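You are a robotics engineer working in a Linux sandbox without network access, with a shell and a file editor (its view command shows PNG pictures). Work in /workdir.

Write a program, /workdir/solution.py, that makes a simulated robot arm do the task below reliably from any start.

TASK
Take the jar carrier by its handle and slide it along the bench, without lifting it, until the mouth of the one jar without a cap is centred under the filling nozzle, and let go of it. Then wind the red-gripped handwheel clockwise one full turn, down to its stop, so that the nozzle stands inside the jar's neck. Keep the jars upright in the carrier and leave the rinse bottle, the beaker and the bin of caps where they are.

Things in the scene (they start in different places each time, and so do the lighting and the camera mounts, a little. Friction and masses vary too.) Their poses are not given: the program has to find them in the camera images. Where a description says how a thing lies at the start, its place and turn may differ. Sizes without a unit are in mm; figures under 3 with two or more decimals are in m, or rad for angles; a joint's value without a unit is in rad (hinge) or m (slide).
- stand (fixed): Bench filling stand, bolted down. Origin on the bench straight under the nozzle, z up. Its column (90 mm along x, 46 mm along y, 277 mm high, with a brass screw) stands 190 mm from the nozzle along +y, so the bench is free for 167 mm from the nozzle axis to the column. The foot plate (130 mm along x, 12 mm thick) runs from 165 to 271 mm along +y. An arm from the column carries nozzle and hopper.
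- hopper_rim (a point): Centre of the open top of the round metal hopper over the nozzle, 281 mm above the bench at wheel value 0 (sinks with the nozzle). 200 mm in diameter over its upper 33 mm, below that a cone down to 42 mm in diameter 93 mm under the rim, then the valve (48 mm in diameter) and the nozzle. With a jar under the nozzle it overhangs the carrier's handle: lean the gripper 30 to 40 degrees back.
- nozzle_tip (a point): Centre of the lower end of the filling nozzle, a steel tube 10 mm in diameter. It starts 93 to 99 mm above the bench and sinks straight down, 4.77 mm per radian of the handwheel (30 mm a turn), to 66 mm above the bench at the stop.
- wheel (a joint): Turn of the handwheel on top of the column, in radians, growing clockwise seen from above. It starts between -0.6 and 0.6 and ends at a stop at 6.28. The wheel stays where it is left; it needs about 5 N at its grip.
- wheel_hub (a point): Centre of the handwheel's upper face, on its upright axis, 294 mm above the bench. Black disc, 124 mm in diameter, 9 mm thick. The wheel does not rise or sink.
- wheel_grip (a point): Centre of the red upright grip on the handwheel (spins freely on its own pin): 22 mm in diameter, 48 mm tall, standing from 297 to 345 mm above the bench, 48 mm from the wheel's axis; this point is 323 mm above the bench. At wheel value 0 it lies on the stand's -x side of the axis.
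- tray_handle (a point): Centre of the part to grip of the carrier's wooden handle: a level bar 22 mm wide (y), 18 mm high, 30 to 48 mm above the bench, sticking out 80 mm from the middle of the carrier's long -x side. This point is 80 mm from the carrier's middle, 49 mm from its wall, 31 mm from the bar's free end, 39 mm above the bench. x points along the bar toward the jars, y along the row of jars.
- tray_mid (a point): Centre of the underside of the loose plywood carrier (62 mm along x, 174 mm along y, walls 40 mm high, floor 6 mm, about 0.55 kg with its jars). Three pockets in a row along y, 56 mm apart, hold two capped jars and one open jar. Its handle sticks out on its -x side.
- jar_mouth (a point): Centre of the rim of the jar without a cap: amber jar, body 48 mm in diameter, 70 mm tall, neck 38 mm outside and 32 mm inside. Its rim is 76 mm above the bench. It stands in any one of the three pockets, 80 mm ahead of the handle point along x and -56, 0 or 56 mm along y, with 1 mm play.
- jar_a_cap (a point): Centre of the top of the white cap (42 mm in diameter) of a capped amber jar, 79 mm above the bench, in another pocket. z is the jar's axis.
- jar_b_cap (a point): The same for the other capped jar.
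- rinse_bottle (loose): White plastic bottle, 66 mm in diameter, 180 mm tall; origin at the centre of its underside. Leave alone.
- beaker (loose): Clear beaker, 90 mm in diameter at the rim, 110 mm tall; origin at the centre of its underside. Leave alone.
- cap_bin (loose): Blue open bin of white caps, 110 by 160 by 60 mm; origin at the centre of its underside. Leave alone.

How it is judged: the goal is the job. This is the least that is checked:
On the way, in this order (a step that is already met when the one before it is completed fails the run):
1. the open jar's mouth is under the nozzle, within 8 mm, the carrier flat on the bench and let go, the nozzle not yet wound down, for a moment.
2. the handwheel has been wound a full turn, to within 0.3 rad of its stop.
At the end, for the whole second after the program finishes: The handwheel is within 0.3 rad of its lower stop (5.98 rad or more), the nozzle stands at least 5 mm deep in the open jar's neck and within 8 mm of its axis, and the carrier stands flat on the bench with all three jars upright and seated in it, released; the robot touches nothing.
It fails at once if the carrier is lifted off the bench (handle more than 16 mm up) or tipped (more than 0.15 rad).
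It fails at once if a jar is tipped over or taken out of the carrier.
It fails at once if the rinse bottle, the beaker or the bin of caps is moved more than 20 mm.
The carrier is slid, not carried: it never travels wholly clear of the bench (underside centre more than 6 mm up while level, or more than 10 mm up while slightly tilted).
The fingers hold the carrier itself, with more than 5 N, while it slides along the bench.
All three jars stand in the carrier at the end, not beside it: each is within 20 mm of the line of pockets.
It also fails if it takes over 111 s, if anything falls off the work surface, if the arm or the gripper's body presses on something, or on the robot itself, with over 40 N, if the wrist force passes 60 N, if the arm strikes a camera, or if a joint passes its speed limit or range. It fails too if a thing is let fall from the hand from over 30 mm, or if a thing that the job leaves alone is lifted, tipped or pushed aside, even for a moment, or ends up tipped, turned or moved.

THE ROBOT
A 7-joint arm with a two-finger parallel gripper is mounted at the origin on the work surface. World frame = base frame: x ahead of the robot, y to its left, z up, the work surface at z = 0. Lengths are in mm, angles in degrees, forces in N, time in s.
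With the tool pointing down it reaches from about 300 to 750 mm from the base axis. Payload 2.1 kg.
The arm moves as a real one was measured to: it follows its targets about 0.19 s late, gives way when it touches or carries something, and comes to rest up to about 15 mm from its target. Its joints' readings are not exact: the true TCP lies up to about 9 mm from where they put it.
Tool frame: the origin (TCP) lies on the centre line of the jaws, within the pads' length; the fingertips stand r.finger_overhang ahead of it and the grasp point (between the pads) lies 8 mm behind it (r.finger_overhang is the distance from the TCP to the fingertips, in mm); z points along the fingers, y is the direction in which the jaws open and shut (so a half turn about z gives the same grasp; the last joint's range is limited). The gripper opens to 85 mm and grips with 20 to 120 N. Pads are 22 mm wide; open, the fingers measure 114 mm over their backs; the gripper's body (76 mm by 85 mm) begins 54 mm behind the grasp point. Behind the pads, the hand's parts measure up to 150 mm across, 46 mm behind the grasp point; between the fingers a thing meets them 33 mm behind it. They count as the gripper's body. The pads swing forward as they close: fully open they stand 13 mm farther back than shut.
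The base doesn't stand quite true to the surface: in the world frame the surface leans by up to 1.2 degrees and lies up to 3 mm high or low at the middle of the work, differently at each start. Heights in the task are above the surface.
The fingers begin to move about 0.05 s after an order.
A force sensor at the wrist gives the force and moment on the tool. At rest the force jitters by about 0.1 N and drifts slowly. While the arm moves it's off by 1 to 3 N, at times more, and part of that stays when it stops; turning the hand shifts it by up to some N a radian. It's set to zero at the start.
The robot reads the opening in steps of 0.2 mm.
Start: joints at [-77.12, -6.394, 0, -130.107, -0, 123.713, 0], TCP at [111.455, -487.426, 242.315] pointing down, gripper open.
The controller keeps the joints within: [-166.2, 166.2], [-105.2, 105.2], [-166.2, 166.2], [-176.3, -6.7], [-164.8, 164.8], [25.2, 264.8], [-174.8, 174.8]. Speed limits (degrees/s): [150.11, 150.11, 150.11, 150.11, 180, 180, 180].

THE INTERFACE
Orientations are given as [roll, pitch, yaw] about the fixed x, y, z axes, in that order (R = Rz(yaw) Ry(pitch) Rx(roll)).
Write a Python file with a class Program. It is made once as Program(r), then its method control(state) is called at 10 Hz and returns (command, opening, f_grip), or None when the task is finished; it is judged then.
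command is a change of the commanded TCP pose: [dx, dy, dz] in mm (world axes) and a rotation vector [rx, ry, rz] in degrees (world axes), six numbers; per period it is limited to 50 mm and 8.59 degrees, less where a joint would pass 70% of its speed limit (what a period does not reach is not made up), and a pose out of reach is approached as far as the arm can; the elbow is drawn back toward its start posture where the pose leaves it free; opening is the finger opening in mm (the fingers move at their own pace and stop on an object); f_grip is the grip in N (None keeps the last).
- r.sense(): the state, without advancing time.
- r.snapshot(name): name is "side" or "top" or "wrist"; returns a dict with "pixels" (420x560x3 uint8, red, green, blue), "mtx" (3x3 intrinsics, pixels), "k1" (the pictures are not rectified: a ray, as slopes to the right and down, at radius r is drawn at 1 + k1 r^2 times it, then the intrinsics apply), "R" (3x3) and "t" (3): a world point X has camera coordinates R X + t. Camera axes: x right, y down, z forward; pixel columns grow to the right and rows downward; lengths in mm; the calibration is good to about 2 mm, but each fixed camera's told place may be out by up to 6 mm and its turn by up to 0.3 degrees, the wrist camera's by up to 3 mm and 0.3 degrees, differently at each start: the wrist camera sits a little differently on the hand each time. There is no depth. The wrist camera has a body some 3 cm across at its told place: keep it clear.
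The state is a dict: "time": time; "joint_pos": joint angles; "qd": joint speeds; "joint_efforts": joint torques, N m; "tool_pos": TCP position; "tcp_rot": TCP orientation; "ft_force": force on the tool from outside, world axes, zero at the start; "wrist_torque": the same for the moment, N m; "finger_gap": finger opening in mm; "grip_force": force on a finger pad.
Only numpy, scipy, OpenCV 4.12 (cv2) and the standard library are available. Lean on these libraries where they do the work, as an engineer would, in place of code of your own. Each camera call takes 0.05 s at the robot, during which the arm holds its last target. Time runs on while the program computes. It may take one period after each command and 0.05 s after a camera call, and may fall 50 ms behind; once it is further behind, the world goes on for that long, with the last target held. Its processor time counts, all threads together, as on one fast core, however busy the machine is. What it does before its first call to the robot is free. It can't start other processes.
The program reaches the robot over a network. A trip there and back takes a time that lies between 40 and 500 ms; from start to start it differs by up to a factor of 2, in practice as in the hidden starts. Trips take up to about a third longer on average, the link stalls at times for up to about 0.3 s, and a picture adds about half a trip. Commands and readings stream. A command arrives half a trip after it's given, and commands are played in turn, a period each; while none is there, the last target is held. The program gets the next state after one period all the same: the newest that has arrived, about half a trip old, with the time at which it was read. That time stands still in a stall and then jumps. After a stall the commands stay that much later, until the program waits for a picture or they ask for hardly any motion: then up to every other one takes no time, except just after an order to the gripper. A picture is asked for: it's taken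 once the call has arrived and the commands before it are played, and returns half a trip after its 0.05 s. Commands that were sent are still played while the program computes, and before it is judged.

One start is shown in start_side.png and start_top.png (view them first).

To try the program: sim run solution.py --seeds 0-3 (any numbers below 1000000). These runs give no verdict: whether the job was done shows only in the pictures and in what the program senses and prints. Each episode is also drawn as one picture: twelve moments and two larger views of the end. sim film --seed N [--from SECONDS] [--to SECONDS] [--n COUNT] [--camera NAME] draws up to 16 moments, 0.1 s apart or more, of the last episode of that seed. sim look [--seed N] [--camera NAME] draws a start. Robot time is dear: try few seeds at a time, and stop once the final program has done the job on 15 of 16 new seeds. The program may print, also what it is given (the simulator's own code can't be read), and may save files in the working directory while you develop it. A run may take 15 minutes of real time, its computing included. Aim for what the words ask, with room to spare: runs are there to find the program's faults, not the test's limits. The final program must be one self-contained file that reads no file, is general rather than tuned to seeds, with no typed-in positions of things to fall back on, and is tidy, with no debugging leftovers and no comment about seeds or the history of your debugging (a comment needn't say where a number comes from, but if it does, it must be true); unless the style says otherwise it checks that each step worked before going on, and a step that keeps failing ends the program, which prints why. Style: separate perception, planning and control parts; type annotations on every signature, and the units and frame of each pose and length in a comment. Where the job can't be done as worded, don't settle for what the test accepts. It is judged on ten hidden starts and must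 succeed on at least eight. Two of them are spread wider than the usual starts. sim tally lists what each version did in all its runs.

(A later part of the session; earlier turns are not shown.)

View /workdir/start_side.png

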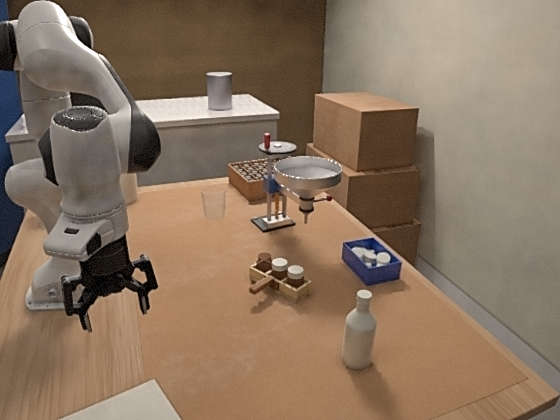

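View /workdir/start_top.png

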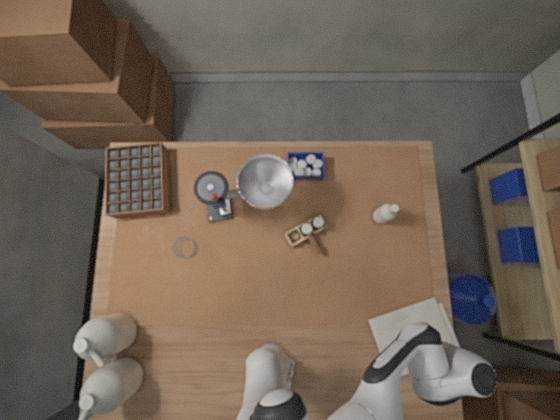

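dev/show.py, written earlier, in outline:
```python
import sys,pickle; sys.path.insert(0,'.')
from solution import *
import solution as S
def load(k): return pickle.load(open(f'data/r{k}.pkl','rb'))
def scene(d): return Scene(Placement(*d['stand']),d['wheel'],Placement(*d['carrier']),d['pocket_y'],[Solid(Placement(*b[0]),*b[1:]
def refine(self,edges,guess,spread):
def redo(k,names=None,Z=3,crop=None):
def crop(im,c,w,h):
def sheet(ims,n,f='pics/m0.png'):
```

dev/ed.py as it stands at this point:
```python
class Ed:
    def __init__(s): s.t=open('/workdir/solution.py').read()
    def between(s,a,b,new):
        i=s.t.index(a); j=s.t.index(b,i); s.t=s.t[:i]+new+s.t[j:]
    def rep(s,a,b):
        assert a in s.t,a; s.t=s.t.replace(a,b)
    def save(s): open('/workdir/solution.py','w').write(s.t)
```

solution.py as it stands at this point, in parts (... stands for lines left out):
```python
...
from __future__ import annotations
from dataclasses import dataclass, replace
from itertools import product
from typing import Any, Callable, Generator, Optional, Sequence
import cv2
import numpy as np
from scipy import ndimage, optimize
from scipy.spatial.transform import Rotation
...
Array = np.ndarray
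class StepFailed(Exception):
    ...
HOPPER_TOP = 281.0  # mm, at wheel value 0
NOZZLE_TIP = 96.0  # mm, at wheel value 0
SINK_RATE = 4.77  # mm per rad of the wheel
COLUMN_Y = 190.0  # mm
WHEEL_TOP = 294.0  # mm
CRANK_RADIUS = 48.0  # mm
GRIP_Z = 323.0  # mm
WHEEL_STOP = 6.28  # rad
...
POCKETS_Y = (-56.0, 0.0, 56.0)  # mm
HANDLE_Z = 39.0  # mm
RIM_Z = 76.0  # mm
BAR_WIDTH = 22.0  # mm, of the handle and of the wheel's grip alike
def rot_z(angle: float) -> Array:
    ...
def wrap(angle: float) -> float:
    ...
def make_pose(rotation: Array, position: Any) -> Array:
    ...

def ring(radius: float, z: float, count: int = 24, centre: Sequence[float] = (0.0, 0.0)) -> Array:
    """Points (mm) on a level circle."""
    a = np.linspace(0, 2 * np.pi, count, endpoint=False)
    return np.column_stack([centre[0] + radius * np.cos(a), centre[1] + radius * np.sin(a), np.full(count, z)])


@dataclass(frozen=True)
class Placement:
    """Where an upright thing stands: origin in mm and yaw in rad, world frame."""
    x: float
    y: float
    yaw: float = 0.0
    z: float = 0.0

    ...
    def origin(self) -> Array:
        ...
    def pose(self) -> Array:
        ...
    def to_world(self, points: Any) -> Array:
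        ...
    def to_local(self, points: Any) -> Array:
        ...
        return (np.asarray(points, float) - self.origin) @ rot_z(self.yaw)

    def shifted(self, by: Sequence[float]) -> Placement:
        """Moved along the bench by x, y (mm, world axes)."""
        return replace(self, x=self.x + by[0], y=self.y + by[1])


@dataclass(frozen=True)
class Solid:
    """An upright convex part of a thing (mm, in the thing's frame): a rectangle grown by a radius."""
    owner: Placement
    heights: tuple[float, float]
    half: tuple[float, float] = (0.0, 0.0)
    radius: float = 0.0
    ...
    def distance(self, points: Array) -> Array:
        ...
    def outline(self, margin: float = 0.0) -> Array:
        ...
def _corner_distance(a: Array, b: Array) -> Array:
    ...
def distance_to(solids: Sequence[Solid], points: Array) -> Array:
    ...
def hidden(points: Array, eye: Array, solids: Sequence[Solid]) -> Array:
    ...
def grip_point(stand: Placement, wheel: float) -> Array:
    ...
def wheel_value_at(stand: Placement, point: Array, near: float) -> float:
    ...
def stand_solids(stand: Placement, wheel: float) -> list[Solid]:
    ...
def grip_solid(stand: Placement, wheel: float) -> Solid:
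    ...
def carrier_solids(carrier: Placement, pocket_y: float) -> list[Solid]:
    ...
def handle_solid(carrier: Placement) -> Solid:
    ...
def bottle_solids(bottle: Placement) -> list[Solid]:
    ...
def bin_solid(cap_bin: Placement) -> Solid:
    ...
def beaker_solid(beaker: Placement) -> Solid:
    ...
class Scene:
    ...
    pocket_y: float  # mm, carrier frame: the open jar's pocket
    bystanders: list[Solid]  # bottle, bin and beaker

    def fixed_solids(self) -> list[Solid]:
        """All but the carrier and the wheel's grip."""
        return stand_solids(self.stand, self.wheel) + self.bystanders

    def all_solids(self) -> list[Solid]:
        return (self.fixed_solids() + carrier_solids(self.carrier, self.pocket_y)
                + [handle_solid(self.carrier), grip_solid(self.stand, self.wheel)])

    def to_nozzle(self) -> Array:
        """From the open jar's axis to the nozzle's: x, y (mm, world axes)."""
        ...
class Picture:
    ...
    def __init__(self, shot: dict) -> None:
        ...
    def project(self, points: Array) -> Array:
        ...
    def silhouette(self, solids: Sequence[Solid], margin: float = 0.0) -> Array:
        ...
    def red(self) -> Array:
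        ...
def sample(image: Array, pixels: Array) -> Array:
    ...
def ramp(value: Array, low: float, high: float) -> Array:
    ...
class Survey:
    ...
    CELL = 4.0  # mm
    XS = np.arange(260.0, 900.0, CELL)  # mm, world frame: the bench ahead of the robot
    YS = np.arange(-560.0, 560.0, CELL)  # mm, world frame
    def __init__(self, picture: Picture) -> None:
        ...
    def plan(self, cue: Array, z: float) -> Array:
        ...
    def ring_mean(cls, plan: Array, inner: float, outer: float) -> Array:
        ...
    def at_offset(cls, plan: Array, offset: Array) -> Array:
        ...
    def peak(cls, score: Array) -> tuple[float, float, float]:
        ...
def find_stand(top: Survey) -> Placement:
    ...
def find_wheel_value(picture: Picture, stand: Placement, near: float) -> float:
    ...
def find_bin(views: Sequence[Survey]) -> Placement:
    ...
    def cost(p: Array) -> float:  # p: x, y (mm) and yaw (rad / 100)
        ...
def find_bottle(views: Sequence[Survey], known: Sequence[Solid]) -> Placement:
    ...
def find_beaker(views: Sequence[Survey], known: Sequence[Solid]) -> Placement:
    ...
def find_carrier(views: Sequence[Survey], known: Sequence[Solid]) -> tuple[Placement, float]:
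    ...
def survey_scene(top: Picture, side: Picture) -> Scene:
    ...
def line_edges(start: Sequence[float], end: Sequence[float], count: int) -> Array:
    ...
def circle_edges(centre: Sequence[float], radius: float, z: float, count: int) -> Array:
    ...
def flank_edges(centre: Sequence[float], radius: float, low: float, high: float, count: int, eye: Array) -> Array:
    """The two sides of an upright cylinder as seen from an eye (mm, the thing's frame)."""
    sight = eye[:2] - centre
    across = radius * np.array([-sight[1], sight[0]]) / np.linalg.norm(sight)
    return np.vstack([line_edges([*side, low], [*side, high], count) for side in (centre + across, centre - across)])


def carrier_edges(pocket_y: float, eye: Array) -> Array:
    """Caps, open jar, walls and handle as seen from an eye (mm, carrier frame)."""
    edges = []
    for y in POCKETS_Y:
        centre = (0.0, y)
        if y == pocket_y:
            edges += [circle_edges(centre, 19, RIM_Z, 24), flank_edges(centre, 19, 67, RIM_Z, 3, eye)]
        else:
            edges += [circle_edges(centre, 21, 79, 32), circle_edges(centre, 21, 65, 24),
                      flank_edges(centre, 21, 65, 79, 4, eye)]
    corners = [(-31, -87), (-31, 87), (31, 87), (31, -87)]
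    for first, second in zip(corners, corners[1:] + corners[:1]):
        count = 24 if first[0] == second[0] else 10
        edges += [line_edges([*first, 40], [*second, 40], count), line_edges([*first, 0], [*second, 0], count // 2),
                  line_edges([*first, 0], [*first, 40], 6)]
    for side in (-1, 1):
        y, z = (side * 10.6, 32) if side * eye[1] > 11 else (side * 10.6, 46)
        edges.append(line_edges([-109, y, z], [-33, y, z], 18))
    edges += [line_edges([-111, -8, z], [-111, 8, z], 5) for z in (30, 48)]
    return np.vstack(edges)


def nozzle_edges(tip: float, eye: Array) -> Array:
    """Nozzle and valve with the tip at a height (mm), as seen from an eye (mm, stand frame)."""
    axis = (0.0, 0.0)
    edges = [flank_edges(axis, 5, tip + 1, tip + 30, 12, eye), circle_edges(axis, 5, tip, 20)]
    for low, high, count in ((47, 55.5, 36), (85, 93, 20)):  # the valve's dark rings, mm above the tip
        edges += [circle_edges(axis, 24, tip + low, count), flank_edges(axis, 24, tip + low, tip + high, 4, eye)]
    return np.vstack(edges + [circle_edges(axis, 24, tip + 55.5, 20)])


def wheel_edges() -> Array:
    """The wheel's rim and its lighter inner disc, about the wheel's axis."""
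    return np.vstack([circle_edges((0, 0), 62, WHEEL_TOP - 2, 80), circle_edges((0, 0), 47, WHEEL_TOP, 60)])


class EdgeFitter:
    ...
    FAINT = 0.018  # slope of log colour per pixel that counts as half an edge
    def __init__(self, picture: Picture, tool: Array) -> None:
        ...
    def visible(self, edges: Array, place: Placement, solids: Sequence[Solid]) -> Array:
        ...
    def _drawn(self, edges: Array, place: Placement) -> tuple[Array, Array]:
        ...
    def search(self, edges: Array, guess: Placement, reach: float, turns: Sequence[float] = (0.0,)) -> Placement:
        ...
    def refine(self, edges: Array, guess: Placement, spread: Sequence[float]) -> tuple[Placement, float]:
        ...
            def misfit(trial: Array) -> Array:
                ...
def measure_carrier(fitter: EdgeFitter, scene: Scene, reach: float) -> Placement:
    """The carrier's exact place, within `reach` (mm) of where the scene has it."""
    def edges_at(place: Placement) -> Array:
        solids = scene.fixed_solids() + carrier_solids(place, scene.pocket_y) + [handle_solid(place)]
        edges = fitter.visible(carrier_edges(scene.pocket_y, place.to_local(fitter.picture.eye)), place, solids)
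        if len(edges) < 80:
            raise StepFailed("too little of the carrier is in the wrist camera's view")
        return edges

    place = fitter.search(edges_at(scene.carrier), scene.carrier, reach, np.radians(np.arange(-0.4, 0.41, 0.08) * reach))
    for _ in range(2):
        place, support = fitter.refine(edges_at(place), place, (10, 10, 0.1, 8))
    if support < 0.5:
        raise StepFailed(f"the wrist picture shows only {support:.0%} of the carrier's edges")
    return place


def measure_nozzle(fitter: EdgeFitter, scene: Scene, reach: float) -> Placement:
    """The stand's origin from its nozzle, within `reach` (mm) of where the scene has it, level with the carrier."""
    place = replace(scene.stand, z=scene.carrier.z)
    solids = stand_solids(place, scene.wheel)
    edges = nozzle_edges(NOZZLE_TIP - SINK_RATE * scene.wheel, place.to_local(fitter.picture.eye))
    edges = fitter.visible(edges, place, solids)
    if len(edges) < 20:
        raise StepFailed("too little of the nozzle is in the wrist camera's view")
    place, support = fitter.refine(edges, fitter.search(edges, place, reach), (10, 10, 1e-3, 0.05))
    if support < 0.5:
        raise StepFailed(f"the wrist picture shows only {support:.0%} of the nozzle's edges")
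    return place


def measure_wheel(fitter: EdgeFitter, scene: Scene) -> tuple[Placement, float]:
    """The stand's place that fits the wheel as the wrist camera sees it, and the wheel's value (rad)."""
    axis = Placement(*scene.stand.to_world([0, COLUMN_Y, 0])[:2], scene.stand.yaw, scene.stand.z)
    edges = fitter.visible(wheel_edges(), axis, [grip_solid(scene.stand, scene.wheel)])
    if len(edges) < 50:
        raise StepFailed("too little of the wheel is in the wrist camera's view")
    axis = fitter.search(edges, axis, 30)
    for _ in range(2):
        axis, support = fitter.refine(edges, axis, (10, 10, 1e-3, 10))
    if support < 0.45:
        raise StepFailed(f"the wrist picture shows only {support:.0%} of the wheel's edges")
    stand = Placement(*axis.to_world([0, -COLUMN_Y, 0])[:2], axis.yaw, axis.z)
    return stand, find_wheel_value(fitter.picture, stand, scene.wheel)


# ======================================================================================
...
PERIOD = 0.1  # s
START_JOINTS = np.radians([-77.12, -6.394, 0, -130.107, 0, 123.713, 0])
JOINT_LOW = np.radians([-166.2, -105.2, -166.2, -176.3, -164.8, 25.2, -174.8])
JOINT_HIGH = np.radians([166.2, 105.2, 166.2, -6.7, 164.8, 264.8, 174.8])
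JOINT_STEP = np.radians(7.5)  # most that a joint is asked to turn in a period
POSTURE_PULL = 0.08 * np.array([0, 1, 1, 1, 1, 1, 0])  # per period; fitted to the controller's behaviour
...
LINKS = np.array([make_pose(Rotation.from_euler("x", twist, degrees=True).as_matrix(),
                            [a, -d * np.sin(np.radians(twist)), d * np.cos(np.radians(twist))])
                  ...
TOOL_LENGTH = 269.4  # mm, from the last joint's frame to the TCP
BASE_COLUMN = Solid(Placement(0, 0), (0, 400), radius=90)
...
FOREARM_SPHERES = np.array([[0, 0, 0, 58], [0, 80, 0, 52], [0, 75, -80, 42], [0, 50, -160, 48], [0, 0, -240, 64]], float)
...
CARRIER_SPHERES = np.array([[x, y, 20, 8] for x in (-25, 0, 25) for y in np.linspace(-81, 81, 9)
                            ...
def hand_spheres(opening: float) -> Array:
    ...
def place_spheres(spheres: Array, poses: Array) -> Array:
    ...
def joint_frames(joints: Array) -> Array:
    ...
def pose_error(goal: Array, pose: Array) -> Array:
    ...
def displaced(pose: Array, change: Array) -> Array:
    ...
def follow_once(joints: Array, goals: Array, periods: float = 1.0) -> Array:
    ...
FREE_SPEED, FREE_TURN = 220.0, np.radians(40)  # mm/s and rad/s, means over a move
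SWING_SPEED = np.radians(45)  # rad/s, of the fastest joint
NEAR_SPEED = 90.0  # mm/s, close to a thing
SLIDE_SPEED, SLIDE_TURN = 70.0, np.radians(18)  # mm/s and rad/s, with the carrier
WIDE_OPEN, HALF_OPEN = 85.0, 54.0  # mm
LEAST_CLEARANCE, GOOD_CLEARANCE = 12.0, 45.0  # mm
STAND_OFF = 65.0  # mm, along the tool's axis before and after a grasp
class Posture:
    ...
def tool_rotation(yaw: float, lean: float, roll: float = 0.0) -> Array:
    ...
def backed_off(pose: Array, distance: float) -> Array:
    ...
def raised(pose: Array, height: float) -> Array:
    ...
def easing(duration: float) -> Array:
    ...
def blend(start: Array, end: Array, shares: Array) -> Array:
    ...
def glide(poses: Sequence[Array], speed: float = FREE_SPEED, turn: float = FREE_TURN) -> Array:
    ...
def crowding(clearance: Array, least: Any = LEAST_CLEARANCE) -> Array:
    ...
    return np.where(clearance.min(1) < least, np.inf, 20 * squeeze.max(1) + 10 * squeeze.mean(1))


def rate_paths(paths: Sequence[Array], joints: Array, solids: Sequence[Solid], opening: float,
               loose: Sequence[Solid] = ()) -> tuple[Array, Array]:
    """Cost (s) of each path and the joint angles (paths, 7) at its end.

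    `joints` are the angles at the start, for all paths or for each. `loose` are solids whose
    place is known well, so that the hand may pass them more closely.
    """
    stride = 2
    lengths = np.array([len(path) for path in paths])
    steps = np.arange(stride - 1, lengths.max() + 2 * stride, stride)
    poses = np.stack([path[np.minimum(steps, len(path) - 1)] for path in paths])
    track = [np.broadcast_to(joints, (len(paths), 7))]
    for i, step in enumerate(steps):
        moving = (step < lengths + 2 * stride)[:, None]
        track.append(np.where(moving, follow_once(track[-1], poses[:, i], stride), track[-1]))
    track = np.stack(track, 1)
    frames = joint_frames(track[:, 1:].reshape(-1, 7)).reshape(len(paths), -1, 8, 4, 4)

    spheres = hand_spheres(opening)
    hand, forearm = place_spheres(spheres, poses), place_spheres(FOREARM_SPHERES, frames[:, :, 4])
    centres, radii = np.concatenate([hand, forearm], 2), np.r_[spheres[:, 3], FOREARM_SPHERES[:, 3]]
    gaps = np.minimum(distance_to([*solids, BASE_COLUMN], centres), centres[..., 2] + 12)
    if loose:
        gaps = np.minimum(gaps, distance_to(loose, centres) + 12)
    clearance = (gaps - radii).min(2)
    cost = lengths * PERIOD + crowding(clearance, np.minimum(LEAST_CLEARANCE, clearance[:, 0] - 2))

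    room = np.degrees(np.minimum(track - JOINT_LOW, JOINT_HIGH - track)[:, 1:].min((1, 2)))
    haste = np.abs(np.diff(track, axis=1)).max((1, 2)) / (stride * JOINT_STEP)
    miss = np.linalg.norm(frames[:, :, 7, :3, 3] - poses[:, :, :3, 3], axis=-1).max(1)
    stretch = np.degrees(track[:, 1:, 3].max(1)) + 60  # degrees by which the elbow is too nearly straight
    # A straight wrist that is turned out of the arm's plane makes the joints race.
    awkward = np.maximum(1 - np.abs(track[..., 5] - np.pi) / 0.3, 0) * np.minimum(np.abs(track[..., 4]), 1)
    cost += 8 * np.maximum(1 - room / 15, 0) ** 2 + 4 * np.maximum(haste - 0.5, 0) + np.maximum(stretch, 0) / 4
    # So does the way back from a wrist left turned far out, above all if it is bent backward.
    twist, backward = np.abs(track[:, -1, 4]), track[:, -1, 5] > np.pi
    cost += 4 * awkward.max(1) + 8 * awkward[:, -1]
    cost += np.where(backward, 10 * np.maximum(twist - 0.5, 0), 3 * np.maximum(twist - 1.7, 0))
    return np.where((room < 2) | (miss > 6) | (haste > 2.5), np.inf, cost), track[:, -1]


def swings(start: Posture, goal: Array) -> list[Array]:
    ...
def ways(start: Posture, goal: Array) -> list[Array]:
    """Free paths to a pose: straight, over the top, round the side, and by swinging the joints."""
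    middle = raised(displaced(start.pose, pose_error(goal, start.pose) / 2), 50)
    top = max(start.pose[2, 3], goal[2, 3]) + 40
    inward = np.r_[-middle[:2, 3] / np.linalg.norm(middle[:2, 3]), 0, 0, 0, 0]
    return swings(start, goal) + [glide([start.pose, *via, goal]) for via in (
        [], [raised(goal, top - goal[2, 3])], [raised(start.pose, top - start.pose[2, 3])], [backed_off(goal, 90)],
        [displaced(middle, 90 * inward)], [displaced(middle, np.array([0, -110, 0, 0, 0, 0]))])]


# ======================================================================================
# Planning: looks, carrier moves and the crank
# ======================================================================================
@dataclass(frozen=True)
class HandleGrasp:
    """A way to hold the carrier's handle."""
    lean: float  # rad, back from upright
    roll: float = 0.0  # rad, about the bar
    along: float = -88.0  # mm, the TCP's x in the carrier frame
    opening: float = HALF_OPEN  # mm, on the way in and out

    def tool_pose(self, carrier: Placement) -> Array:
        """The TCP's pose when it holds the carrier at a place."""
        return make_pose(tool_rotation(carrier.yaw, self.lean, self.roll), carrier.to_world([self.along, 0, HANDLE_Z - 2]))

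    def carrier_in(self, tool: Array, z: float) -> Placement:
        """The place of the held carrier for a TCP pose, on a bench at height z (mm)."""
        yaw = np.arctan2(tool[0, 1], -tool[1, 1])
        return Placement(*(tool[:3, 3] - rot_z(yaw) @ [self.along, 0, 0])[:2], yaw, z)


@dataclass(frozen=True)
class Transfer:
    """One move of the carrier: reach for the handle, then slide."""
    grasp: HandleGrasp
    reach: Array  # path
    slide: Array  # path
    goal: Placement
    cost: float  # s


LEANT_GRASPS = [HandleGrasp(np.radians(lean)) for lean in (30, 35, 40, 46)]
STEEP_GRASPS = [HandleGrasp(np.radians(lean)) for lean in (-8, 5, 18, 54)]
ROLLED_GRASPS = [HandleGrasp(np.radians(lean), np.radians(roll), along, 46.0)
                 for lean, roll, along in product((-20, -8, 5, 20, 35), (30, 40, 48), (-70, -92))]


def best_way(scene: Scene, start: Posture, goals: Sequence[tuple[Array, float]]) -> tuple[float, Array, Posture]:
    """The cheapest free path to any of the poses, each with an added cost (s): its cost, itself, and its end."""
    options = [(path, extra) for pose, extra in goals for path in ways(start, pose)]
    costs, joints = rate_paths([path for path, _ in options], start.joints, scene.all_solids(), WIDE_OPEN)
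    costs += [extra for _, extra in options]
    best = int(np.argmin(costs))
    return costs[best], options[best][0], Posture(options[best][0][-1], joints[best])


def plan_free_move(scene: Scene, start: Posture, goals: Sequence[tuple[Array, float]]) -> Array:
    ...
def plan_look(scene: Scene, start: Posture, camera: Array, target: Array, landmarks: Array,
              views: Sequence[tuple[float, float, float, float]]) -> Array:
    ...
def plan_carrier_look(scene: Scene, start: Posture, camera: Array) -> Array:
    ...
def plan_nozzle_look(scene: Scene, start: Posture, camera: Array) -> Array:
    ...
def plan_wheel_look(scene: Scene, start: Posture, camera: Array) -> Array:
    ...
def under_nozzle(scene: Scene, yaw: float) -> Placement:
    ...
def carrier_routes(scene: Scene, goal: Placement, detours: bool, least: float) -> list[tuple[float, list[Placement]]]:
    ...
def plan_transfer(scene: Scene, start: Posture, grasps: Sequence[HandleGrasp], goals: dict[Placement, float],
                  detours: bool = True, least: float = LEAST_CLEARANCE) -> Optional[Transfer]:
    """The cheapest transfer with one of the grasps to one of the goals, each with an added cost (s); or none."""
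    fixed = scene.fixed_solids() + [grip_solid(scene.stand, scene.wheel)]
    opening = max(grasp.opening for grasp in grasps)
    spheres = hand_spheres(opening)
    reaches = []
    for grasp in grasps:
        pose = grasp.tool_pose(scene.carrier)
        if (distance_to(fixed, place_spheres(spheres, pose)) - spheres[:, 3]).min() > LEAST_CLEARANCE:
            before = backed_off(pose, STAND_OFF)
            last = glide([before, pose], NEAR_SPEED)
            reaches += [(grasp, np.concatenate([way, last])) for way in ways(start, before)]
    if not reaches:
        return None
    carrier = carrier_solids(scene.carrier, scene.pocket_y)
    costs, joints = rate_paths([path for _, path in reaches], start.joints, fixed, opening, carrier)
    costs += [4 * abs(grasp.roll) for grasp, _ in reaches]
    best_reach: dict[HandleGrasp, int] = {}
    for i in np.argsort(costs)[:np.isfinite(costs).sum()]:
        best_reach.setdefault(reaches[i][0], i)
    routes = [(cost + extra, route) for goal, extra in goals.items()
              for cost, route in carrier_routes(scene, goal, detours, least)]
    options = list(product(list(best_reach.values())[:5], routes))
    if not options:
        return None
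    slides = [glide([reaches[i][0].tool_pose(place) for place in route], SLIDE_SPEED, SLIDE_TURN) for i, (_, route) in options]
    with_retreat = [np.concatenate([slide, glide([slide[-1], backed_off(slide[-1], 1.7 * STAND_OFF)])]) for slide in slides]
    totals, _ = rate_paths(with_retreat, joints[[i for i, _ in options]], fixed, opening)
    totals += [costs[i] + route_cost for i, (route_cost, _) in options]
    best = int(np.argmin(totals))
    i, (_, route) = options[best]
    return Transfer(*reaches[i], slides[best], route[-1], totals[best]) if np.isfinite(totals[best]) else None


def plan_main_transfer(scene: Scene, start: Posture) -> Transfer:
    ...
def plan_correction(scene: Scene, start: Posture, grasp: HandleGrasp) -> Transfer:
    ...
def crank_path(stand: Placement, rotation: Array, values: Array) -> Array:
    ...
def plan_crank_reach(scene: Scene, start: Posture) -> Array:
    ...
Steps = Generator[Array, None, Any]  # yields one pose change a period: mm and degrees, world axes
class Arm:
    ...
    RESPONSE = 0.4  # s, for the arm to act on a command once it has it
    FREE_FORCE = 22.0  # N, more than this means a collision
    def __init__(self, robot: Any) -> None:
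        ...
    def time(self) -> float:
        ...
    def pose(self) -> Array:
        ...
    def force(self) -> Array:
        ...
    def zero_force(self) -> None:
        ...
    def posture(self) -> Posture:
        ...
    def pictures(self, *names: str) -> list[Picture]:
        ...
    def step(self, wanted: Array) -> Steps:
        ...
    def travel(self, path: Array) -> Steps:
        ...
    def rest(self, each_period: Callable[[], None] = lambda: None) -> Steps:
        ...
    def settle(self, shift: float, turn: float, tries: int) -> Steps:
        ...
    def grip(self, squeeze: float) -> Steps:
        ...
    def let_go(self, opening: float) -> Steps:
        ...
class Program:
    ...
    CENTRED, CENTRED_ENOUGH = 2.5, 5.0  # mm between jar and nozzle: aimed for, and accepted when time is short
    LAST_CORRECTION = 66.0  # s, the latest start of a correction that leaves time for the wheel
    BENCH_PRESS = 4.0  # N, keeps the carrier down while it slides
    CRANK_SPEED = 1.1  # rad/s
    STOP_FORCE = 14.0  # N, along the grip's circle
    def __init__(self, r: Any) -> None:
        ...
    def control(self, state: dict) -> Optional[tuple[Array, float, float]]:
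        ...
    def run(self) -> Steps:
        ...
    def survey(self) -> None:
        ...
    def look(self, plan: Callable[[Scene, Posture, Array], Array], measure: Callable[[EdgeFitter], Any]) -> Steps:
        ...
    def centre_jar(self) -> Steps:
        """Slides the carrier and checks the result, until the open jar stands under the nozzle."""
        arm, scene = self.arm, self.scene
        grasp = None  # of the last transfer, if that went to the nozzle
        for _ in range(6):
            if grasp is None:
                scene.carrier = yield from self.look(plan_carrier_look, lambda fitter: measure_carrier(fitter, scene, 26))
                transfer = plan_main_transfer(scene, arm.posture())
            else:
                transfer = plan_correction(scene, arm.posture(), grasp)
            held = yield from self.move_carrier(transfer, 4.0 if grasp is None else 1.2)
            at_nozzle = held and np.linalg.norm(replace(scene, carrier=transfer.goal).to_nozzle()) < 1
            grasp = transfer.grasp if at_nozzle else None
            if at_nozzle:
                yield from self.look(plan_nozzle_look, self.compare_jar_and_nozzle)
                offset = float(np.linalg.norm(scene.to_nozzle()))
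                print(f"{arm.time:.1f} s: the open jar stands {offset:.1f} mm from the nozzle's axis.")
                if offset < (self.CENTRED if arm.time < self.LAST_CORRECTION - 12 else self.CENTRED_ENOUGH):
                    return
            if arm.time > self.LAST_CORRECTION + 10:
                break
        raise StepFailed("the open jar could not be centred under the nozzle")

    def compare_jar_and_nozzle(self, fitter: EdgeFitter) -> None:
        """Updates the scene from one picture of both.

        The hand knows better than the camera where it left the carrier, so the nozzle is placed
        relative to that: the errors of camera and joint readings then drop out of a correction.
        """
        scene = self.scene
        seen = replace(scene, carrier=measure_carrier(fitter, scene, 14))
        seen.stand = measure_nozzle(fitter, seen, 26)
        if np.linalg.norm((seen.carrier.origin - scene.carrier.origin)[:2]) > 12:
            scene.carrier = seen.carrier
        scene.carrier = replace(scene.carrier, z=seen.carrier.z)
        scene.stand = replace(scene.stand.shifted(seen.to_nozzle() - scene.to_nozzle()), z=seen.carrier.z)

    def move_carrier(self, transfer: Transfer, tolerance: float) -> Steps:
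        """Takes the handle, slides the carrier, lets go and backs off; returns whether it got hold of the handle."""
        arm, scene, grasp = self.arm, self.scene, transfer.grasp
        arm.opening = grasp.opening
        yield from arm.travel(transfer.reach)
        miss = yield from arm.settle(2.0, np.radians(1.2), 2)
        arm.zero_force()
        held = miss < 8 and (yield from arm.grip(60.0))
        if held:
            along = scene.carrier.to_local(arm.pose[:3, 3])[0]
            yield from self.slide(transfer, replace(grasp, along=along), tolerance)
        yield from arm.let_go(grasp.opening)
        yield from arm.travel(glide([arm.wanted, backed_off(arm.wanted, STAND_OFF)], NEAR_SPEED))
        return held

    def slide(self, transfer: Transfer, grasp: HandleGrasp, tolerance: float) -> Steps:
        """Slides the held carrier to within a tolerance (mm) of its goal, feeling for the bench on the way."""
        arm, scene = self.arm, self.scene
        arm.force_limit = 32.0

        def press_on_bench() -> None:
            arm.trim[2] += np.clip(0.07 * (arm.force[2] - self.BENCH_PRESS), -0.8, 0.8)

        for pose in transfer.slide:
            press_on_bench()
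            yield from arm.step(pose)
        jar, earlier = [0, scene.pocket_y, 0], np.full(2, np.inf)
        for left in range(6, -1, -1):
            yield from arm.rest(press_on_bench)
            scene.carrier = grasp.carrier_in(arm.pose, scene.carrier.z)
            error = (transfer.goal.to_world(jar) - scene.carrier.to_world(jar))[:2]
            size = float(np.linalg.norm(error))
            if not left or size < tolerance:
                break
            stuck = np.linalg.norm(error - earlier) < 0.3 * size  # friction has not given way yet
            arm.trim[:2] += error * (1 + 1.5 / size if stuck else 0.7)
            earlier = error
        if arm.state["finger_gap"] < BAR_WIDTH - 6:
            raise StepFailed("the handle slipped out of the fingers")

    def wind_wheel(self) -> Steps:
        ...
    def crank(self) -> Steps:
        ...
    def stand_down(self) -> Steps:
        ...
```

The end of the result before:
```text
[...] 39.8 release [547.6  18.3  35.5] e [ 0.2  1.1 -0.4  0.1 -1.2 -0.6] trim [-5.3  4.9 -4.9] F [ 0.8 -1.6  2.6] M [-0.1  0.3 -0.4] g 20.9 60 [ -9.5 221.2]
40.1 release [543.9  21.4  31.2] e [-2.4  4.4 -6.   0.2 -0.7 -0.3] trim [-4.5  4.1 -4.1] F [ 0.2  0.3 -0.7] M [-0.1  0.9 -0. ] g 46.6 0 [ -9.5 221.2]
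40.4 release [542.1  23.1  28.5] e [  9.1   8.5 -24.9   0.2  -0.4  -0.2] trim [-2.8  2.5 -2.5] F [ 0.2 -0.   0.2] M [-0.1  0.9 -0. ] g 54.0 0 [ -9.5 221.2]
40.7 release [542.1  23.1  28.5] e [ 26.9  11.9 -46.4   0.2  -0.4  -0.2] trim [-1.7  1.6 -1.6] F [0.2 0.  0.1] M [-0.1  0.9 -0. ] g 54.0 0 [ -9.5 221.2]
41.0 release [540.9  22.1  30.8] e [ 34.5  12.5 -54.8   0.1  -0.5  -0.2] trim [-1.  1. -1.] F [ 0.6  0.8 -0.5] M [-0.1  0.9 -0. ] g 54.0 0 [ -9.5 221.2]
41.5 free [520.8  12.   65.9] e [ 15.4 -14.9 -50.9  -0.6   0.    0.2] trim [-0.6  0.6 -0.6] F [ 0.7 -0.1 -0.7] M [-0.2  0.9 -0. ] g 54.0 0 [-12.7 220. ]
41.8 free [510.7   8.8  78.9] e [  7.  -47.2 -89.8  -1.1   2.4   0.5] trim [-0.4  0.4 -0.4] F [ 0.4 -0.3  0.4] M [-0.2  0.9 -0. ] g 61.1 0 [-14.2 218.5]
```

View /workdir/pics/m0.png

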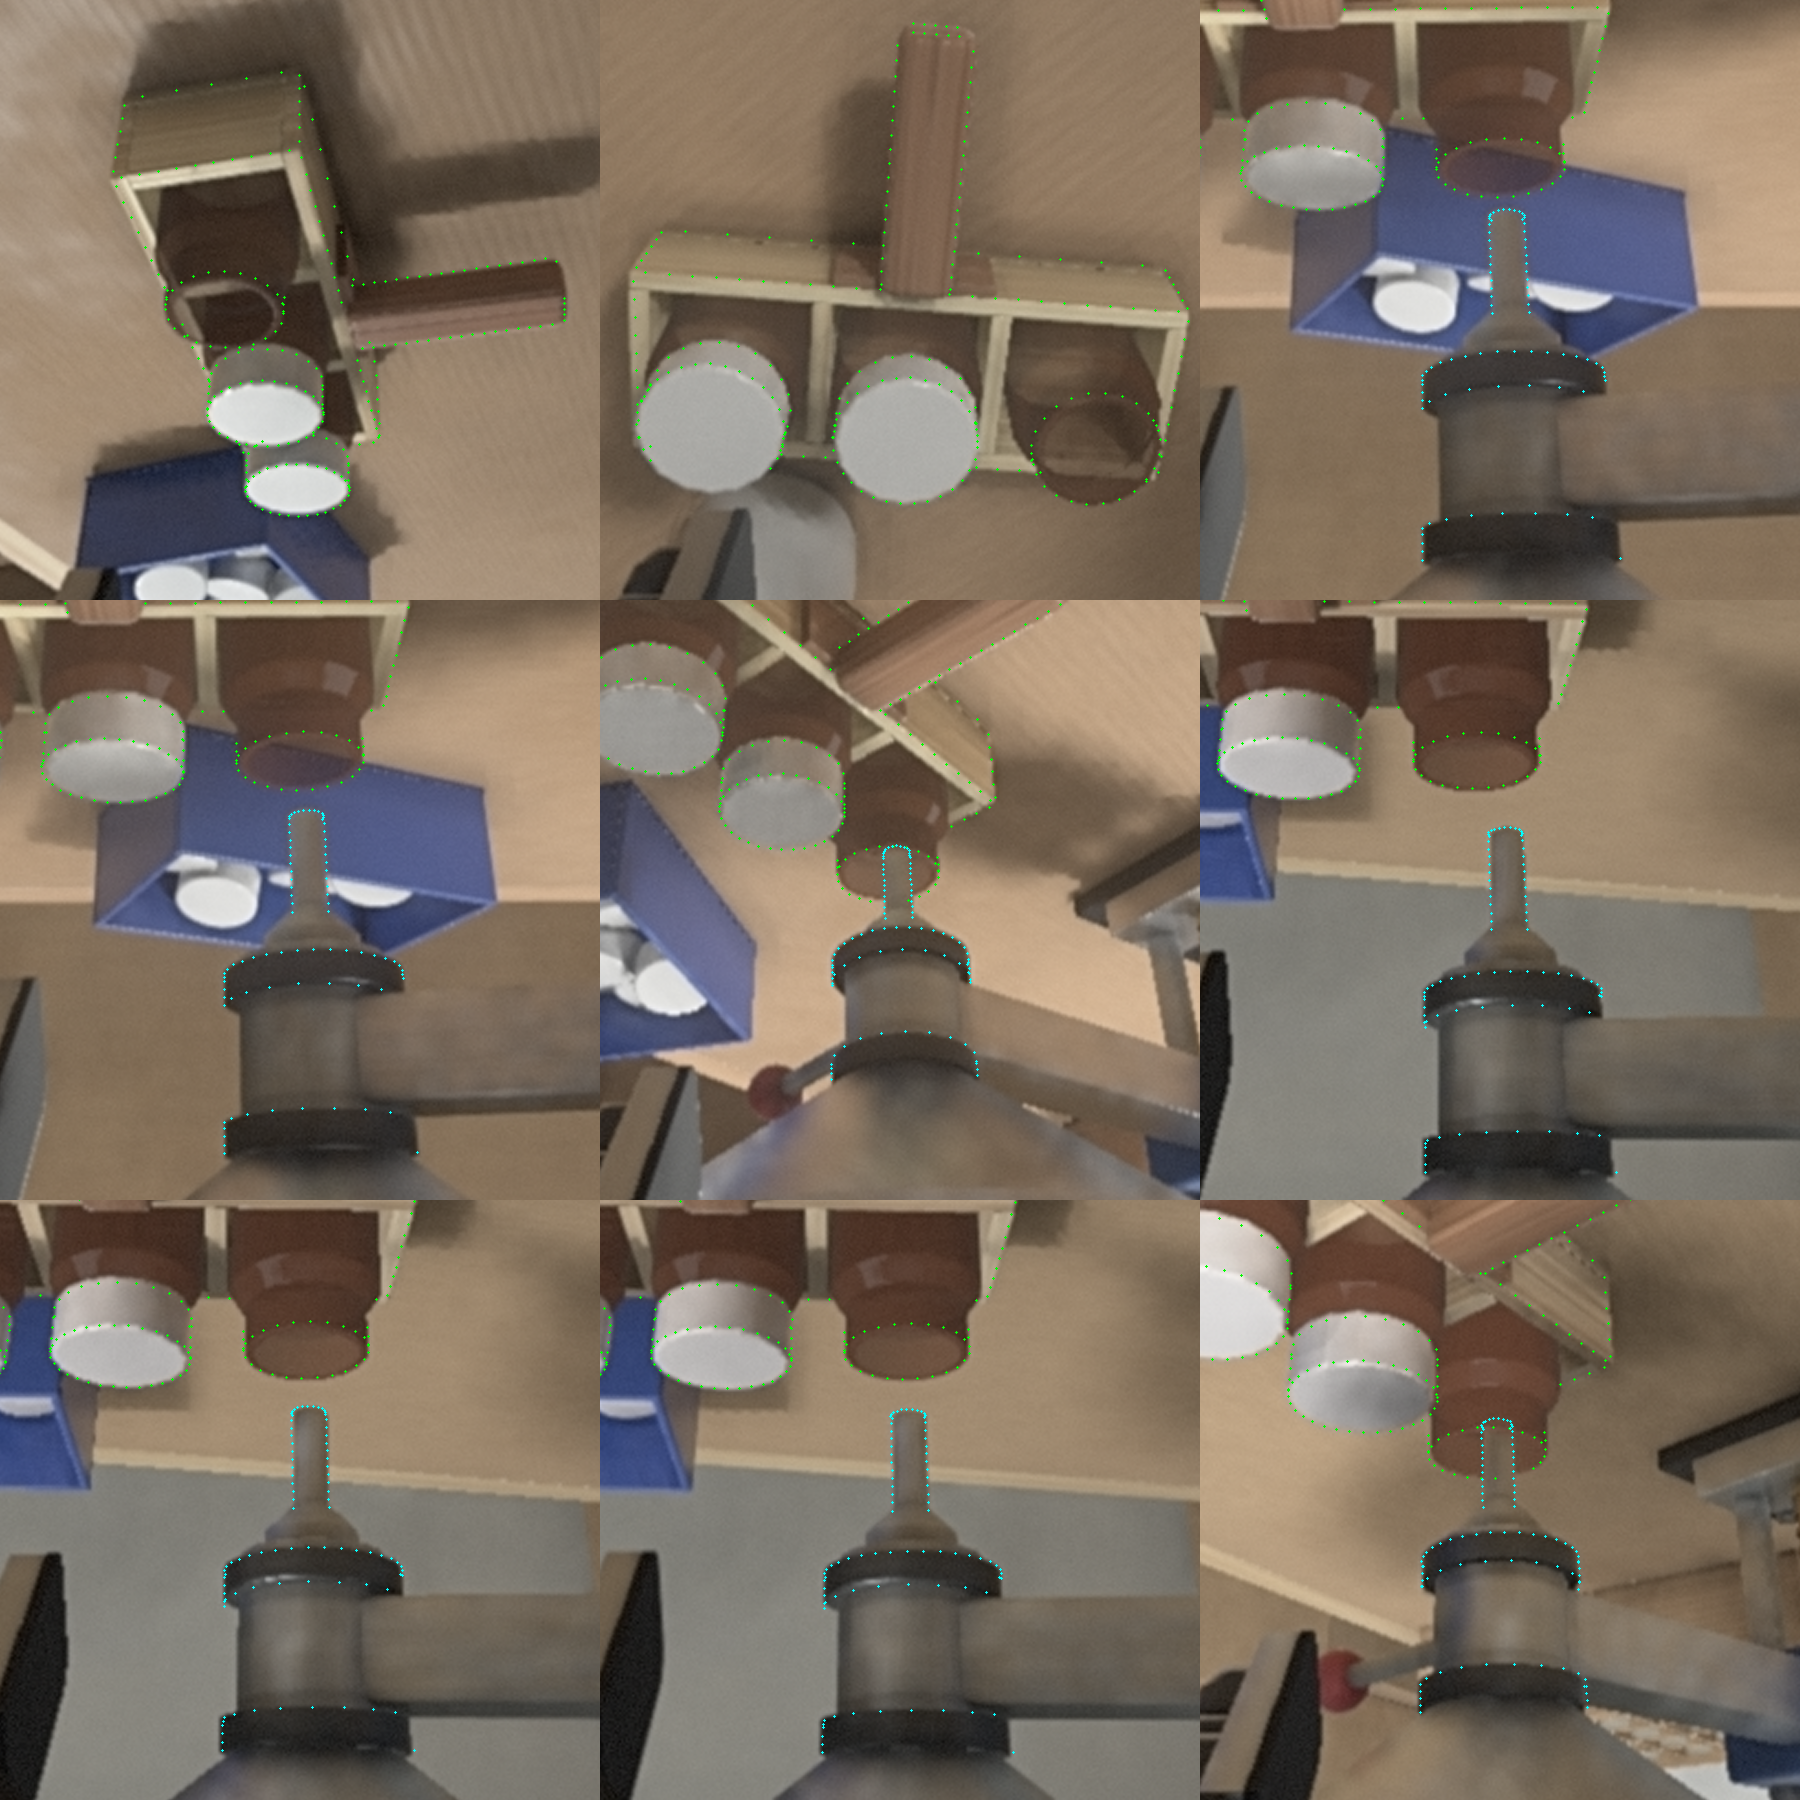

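```bash
cd /workdir; cat > dev/cal.py <<'E'
import sys;sys.path.insert(0,'dev')
from show import *
import glob
np.set_printoptions(precision=1,suppress=True,linewidth=200)
def offs(f,edges,place,reach=3):
    px,n=f._drawn(edges,place);steps=np.arange(-reach,reach+.01,.1);t=sample(f.tensor,px[:,None]+n[:,None]*steps[:,None]);nx,ny=n.T
    sl=np.sqrt(np.maximum(np.einsum('nsk,kn->ns',t,[nx*nx,nx*ny,ny*ny]),0));k=sl.argmax(1);ok=(k>0)&(k<len(steps)-1)&(sl.max(1)>.02)
    return px,n,steps[k],ok
G={}
for k in sorted(int(f[6:-4]) for f in glob.glob('data/r[0-9]*.pkl')):
    L=load(k)
    for name,i,sc,a in L['meas']:
        if name=='measure_wheel': continue
        p=Picture(L['shots'][i][1]);f=EdgeFitter(p,make_pose(p.rotation.T,p.eye)@np.linalg.inv(L['cam']));s=scene(sc)
        try: getattr(S,name)(f,s,*a)
        except StepFailed: continue
        pl,E=last['place'],last['edges'];px,n,o,ok=offs(f,E,pl);P=E[:,:3]
        def add(g,m,d):
            sens=((p.project(pl.to_world(P+d))-px)*n).sum(1);m=m&ok&(abs(sens)>.6)
            if m.sum()>2: G.setdefault(g,[]).append(np.median(o[m]/sens[m]))
        up=np.array([0,0,1.]);hor=E[:,5]==0
        if name=='measure_carrier':
            c=np.c_[P[:,0]*0,np.round(P[:,1]/56)*56,P[:,2]];rad=(P-c)/np.linalg.norm(P-c,axis=1,keepdims=True)
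            add('cap r',P[:,2]==79,rad);add('cap topz',P[:,2]==79,up);add('cap low z',(abs(P[:,2]-65)<1.1)&hor,up);add('rim r',P[:,2]==76,rad);add('rim z',P[:,2]==76,up)
            add('wall top z',(P[:,2]==40)&(P[:,0]==-31),up);add('bottom z',(P[:,2]<5)&hor,up);add('ends',(abs(P[:,1])==87)&(P[:,2]>0),np.sign(P)*[0,1,0]);add('bar',(P[:,0]<-32)&(P[:,0]>-110),np.sign(P)*[0,1,0]);add('barend',P[:,0]==-111,np.array([-1.,0,0]))
        elif s.wheel<3:
            h=P[:,2]-(96-4.77*s.wheel);rad=P*[1,1,0]/np.hypot(P[:,0],P[:,1])[:,None]
            for z in (0,47,55.5,85): add(f'n z{z}',hor&(abs(h-z)<1),up)
            add('tube r',~hor&(h<35),rad);add('ring r',~hor&(h>35),rad)
for g,v in G.items(): print(g,round(np.median(v),2),np.array(v))
E
python3 dev/cal.py
```

```text
cap r -0.24 [-0.2 -0.4 -0.1 -0.2 -0.2 -0.5 -0.  -0.5 -0.3 -0.1 -0.2 -0.2]
cap topz -0.0 [-0.1  0.1  0.4 -0.  -0.   0.9  0.   0.3 -0.2 -0.1 -0.1 -0.2]
cap low z -1.74 [-2.1 -1.7 -1.7 -1.9 -1.7 -1.2 -2.5 -1.7 -1.9 -2.1 -1.6 -1.7]
rim r -0.27 [-0.4 -0.5 -0.1 -0.4 -0.2 -0.3 -0.4 -0.6 -0.1 -0.2 -0.3 -0.2]
rim z -0.02 [ 0.7 -0.3 -0.  -0.1 -0.  -0.7  0.6 -0.5  0.7  0.5  0.3 -0.2]
wall top z 0.15 [ 0.2  0.2  0.1 -0.  -0.2  0.8  0.2  0.2  0.2  0.7]
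bottom z 1.05 [ 1.2 -0.7  1.   1.1 -0.3  1.1  1.6 -0.1  1.7  1.   0.7]
ends 0.28 [0.  0.2 0.1 0.3 0.3 0.4 0.3 0.3 0.3 0.2 0.1 0.5]
bar -0.25 [ 0.1  0.  -0.5  0.1  0.1 -0.5 -1.  -0.2 -0.3 -0.3 -0.4  0. ]
barend 0.18 [ 0.1  0.4 -1.   0.1  0.3 -1.   0.5  0.2  0.2  0.2  0.4]
n z0 0.33 [ 0.4 -0.1 -0.3  0.5  0.3  0.4]
n z47 -0.21 [-0.2 -0.2 -0.1 -0.3 -0.1 -0.2]
n z55.5 -0.54 [-1.   0.6  0.6 -0.1 -1.4 -1.2]
n z85 -0.04 [ 0.   0.1  0.3 -0.1 -0.3 -0.3]
tube r -0.02 [ 0.3  0.1  0.2 -0.2 -0.3 -0.2]
ring r -0.09 [-0.1 -0.1 -0.2  0.   0.1 -0.1]
```

```bash
cd /workdir; cat > dev/b6.py <<'EE'
from ed import Ed
e=Ed()
e.between("def carrier_edges","    corners = [(-31",'''def mouth_edges(centre: Sequence[float], eye: Array) -> Array:
    """The open jar's rim and neck as seen from an eye (mm, carrier frame)."""
    return np.vstack([circle_edges(centre, 18.8, RIM_Z, 28), flank_edges(centre, 18.8, 67, RIM_Z, 4, eye)])


def carrier_edges(pocket_y: float, eye: Array) -> Array:
    """Open jar, caps, walls and handle as seen from an eye (mm, carrier frame)."""
    edges = [mouth_edges((0.0, pocket_y), eye)]
    for centre in ((0.0, y) for y in POCKETS_Y if y != pocket_y):
        edges += [circle_edges(centre, 20.8, 79, 32), circle_edges(centre, 20.8, 63, 24),
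                  flank_edges(centre, 20.8, 63, 79, 4, eye)]
''')
e.rep("line_edges([*first, 0], [*second, 0], count // 2)","line_edges([*first, 1], [*second, 1], count // 2)")
e.rep("(side * 10.6, 32) if side * eye[1] > 11 else (side * 10.6, 46)","side * 10.4, 32 if side * eye[1] > 11 else 46")
e.between("def nozzle_edges","def wheel_edges",'''def tube_edges(tip: float, eye: Array) -> Array:
    """The nozzle's tube with its tip at a height (mm), as seen from an eye (mm, stand frame)."""
    return np.vstack([flank_edges((0, 0), 5, tip + 1, tip + 26, 12, eye), circle_edges((0, 0), 5, tip, 24)])


def valve_edges(tip: float, eye: Array) -> Array:
    """The valve's two dark rings with the nozzle's tip at a height (mm), as seen from an eye (mm, stand frame)."""
    edges = [circle_edges((0, 0), 24, tip + 55, 20)]
    for low, high, count in ((47, 55, 36), (85, 93, 20)):  # mm above the tip
        edges += [circle_edges((0, 0), 24, tip + low, count), flank_edges((0, 0), 24, tip + low, tip + high, 4, eye)]
    return np.vstack(edges)


''')
e.between("def measure_nozzle","def measure_wheel",'''def measure_nozzle(fitter: EdgeFitter, scene: Scene, reach: float) -> Placement:
    """The stand's origin from its nozzle, within `reach` (mm) of where the scene has it, level with the carrier."""
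    place = replace(scene.stand, z=scene.carrier.z)
    tip, eye = NOZZLE_TIP - SINK_RATE * scene.wheel, place.to_local(fitter.picture.eye)
    tube, valve = (fitter.visible(edges(tip, eye), place, stand_solids(place, scene.wheel))
                   for edges in (tube_edges, valve_edges))
    if len(tube) < 12:
        raise StepFailed("too little of the nozzle is in the wrist camera's view")
    both = np.vstack([tube, valve])
    place, support = fitter.refine(both, fitter.search(both, place, reach), (10, 10, 1e-3, 0.05))
    if support < 0.45:
        raise StepFailed(f"the wrist picture shows only {support:.0%} of the nozzle's edges")
    return fitter.refine(tube, place, (1.2, 1.2, 1e-3, 0.05))[0]  # the tube alone suffers least from the bench's lean


def measure_offset(fitter: EdgeFitter, scene: Scene) -> tuple[Placement, Array]:
    """The carrier's place, and the way from the open jar's axis to the nozzle's (x, y in mm, world axes)."""
    carrier = measure_carrier(fitter, scene, 18)
    stand = measure_nozzle(fitter, replace(scene, carrier=carrier), 30)
    mouth = mouth_edges((0.0, scene.pocket_y), carrier.to_local(fitter.picture.eye))
    by_mouth, _ = fitter.refine(mouth, carrier, (0.6, 0.6, 1e-4, 0.05))  # the jar has play in its pocket
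    return carrier, replace(scene, carrier=by_mouth, stand=stand).to_nozzle()


''')
e.between("        seen = replace(scene, carrier=measure_carrier","    def move_carrier",'''        seen, offset = measure_offset(fitter, scene)
        if np.linalg.norm((seen.origin - scene.carrier.origin)[:2]) > 14:
            scene.carrier = seen
        scene.stand = replace(scene.stand.shifted(offset - scene.to_nozzle()), z=scene.carrier.z)

''')
# bench as a solid
e.rep('''    def all_solids(self)''','''    def bench(self) -> Solid:
        """The bench, at the height found at the carrier."""
        return Solid(Placement(0, 0, 0, self.carrier.z), (-100, 0), radius=2000)

    def all_solids(self)''')
e.rep('''    gaps = np.minimum(distance_to([*solids, BASE_COLUMN], centres), centres[..., 2] + 12)
    if loose:
        gaps = np.minimum(gaps, distance_to(loose, centres) + 12)
''','''    gaps = np.minimum(distance_to([*solids, BASE_COLUMN], centres), distance_to(measured, centres) + 12)
''')
e.rep("loose: Sequence[Solid] = ())","measured: Sequence[Solid])")
e.rep("`loose` are solids whose\n    place is known well, so that the hand may pass them more closely.","`measured` are solids whose\n    place the wrist camera has given, so that the hand may pass them more closely.")
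e.rep("scene.all_solids(), WIDE_OPEN)","scene.all_solids(), WIDE_OPEN, [scene.bench()])")
e.rep("fixed, opening, carrier)","fixed, opening, measured)")
e.rep("    carrier = carrier_solids(scene.carrier, scene.pocket_y)\n","    measured = carrier_solids(scene.carrier, scene.pocket_y) + [scene.bench()]\n")
e.rep("fixed, opening)\n","fixed, opening, [scene.bench()])\n")
e.rep('''                scene.carrier = yield from self.look(plan_carrier_look, lambda fitter: measure_carrier(fitter, scene, 26))
''','''                scene.carrier = yield from self.look(plan_carrier_look, lambda fitter: measure_carrier(fitter, scene, 30))
                scene.stand = replace(scene.stand, z=scene.carrier.z)
''')
e.rep("np.radians(np.arange(-0.4, 0.41, 0.08) * reach)","np.radians(np.linspace(-0.4, 0.4, 13) * reach)")
e.rep("product((-20, -8, 5, 20, 35), (30, 40, 48), (-70, -92))","product((-20, -8, 5, 20, 35), (-30, 30, 40, 48), (-72, -94))")
e.rep("4.0 if grasp is None else 1.2","4.0 if grasp is None else 1.5")
e.rep("for left in range(6, -1, -1)","for left in range(5, -1, -1)")
e.rep('''            scene.carrier = grasp.carrier_in(arm.pose, scene.carrier.z)
''','''            scene.carrier = grasp.carrier_in(arm.pose)
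''')
e.between("    def carrier_in(","@dataclass(frozen=True)\nclass Transfer",'''    def carrier_in(self, tool: Array) -> Placement:
        """The place of the held carrier for a TCP pose."""
        yaw = np.arctan2(tool[0, 1], -tool[1, 1])
        x, y, z = tool[:3, 3] - rot_z(yaw) @ [self.along, 0, self.height]
        return Placement(x, y, yaw, z)


''')
e.rep("    opening: float = HALF_OPEN  # mm, on the way in and out\n","    opening: float = HALF_OPEN  # mm, on the way in and out\n    height: float = HANDLE_Z - 1  # mm, the TCP's z in the carrier frame\n")
e.rep("[self.along, 0, HANDLE_Z - 2]","[self.along, 0, self.height]")
e.rep('''            along = scene.carrier.to_local(arm.pose[:3, 3])[0]
            yield from self.slide(transfer, replace(grasp, along=along), tolerance)''','''            along, _, height = scene.carrier.to_local(arm.pose[:3, 3])
            yield from self.slide(transfer, replace(grasp, along=along, height=height), tolerance)''')
e.save()
EE
(cd dev; python3 b6.py); cat > dev/t6.py <<'E'
import sys;sys.path.insert(0,'dev')
from show import *
import glob
for k in sorted(int(f[6:-4]) for f in glob.glob('data/r[0-9]*.pkl')):
    L=load(k);done=set()
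    for (name,i,sc,a),nx in zip(L['meas'],L['meas'][1:]+[None]):
        if name!='measure_carrier': continue
        p=Picture(L['shots'][i][1]);f=EdgeFitter(p,make_pose(p.rotation.T,p.eye)@np.linalg.inv(L['cam']));s=scene(sc)
        if nx and nx[0]=='measure_nozzle':
            s.wheel=nx[2]['wheel'];c,o=measure_offset(f,s);e=c.to_local(p.eye)-[0,s.pocket_y,0];az=np.arctan2(-e[1],-e[0]);o=o@rot_z(c.yaw)[:2,:2]
            print(k,i,f'z {c.z:.1f} az {np.degrees(az):.0f}',o.round(1),'across view',(o@[-np.sin(az),np.cos(az)]).round(1),'<- predicted',(prev@[-np.sin(az),np.cos(az)]).round(1) if s.wheel>3 else '');prev=o
        else: print(k,i,measure_carrier(f,s,30))
E
python3 dev/t6.py
```

```text
0 3 Placement(x=np.float64(589.1201751573061), y=np.float64(-300.6780598505822), yaw=np.float64(-0.03650295919672117), z=np.float64(-0.4905840652643425))
0 4 z -2.5 az -3 [ 0.1 -1.2] across view -1.2 <- predicted 
9 3 Placement(x=np.float64(509.83262387753234), y=np.float64(-345.40796413789576), yaw=np.float64(-0.7084192960618474), z=np.float64(0.7039798599558277))
9 4 z -0.5 az 4 [-6.  1.] across view 1.4 <- predicted 
9 5 z -0.7 az 4 [-1.5  1.3] across view 1.3 <- predicted 
9 8 z -8.6 az 51 [-2.3  2.6] across view 3.4 <- predicted 1.9
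22 3 Placement(x=np.float64(672.301660502731), y=np.float64(-173.0687469659066), yaw=np.float64(-0.19436931024696152), z=np.float64(-13.158802527830717))
50 3 Placement(x=np.float64(592.7382360547092), y=np.float64(-359.63871892606363), yaw=np.float64(-0.14572555335508278), z=np.float64(-6.429785843347123))
50 4 z -1.0 az 5 [2.4 8.4] across view 8.1 <- predicted 
50 5 z -1.2 az 5 [-3.3  0.2] across view 0.5 <- predicted 
50 6 z -0.8 az 5 [-1.7 -0.2] across view -0.1 <- predicted 
50 9 z -8.1 az 51 [-2.8  1.4] across view 3.1 <- predicted 1.2
```

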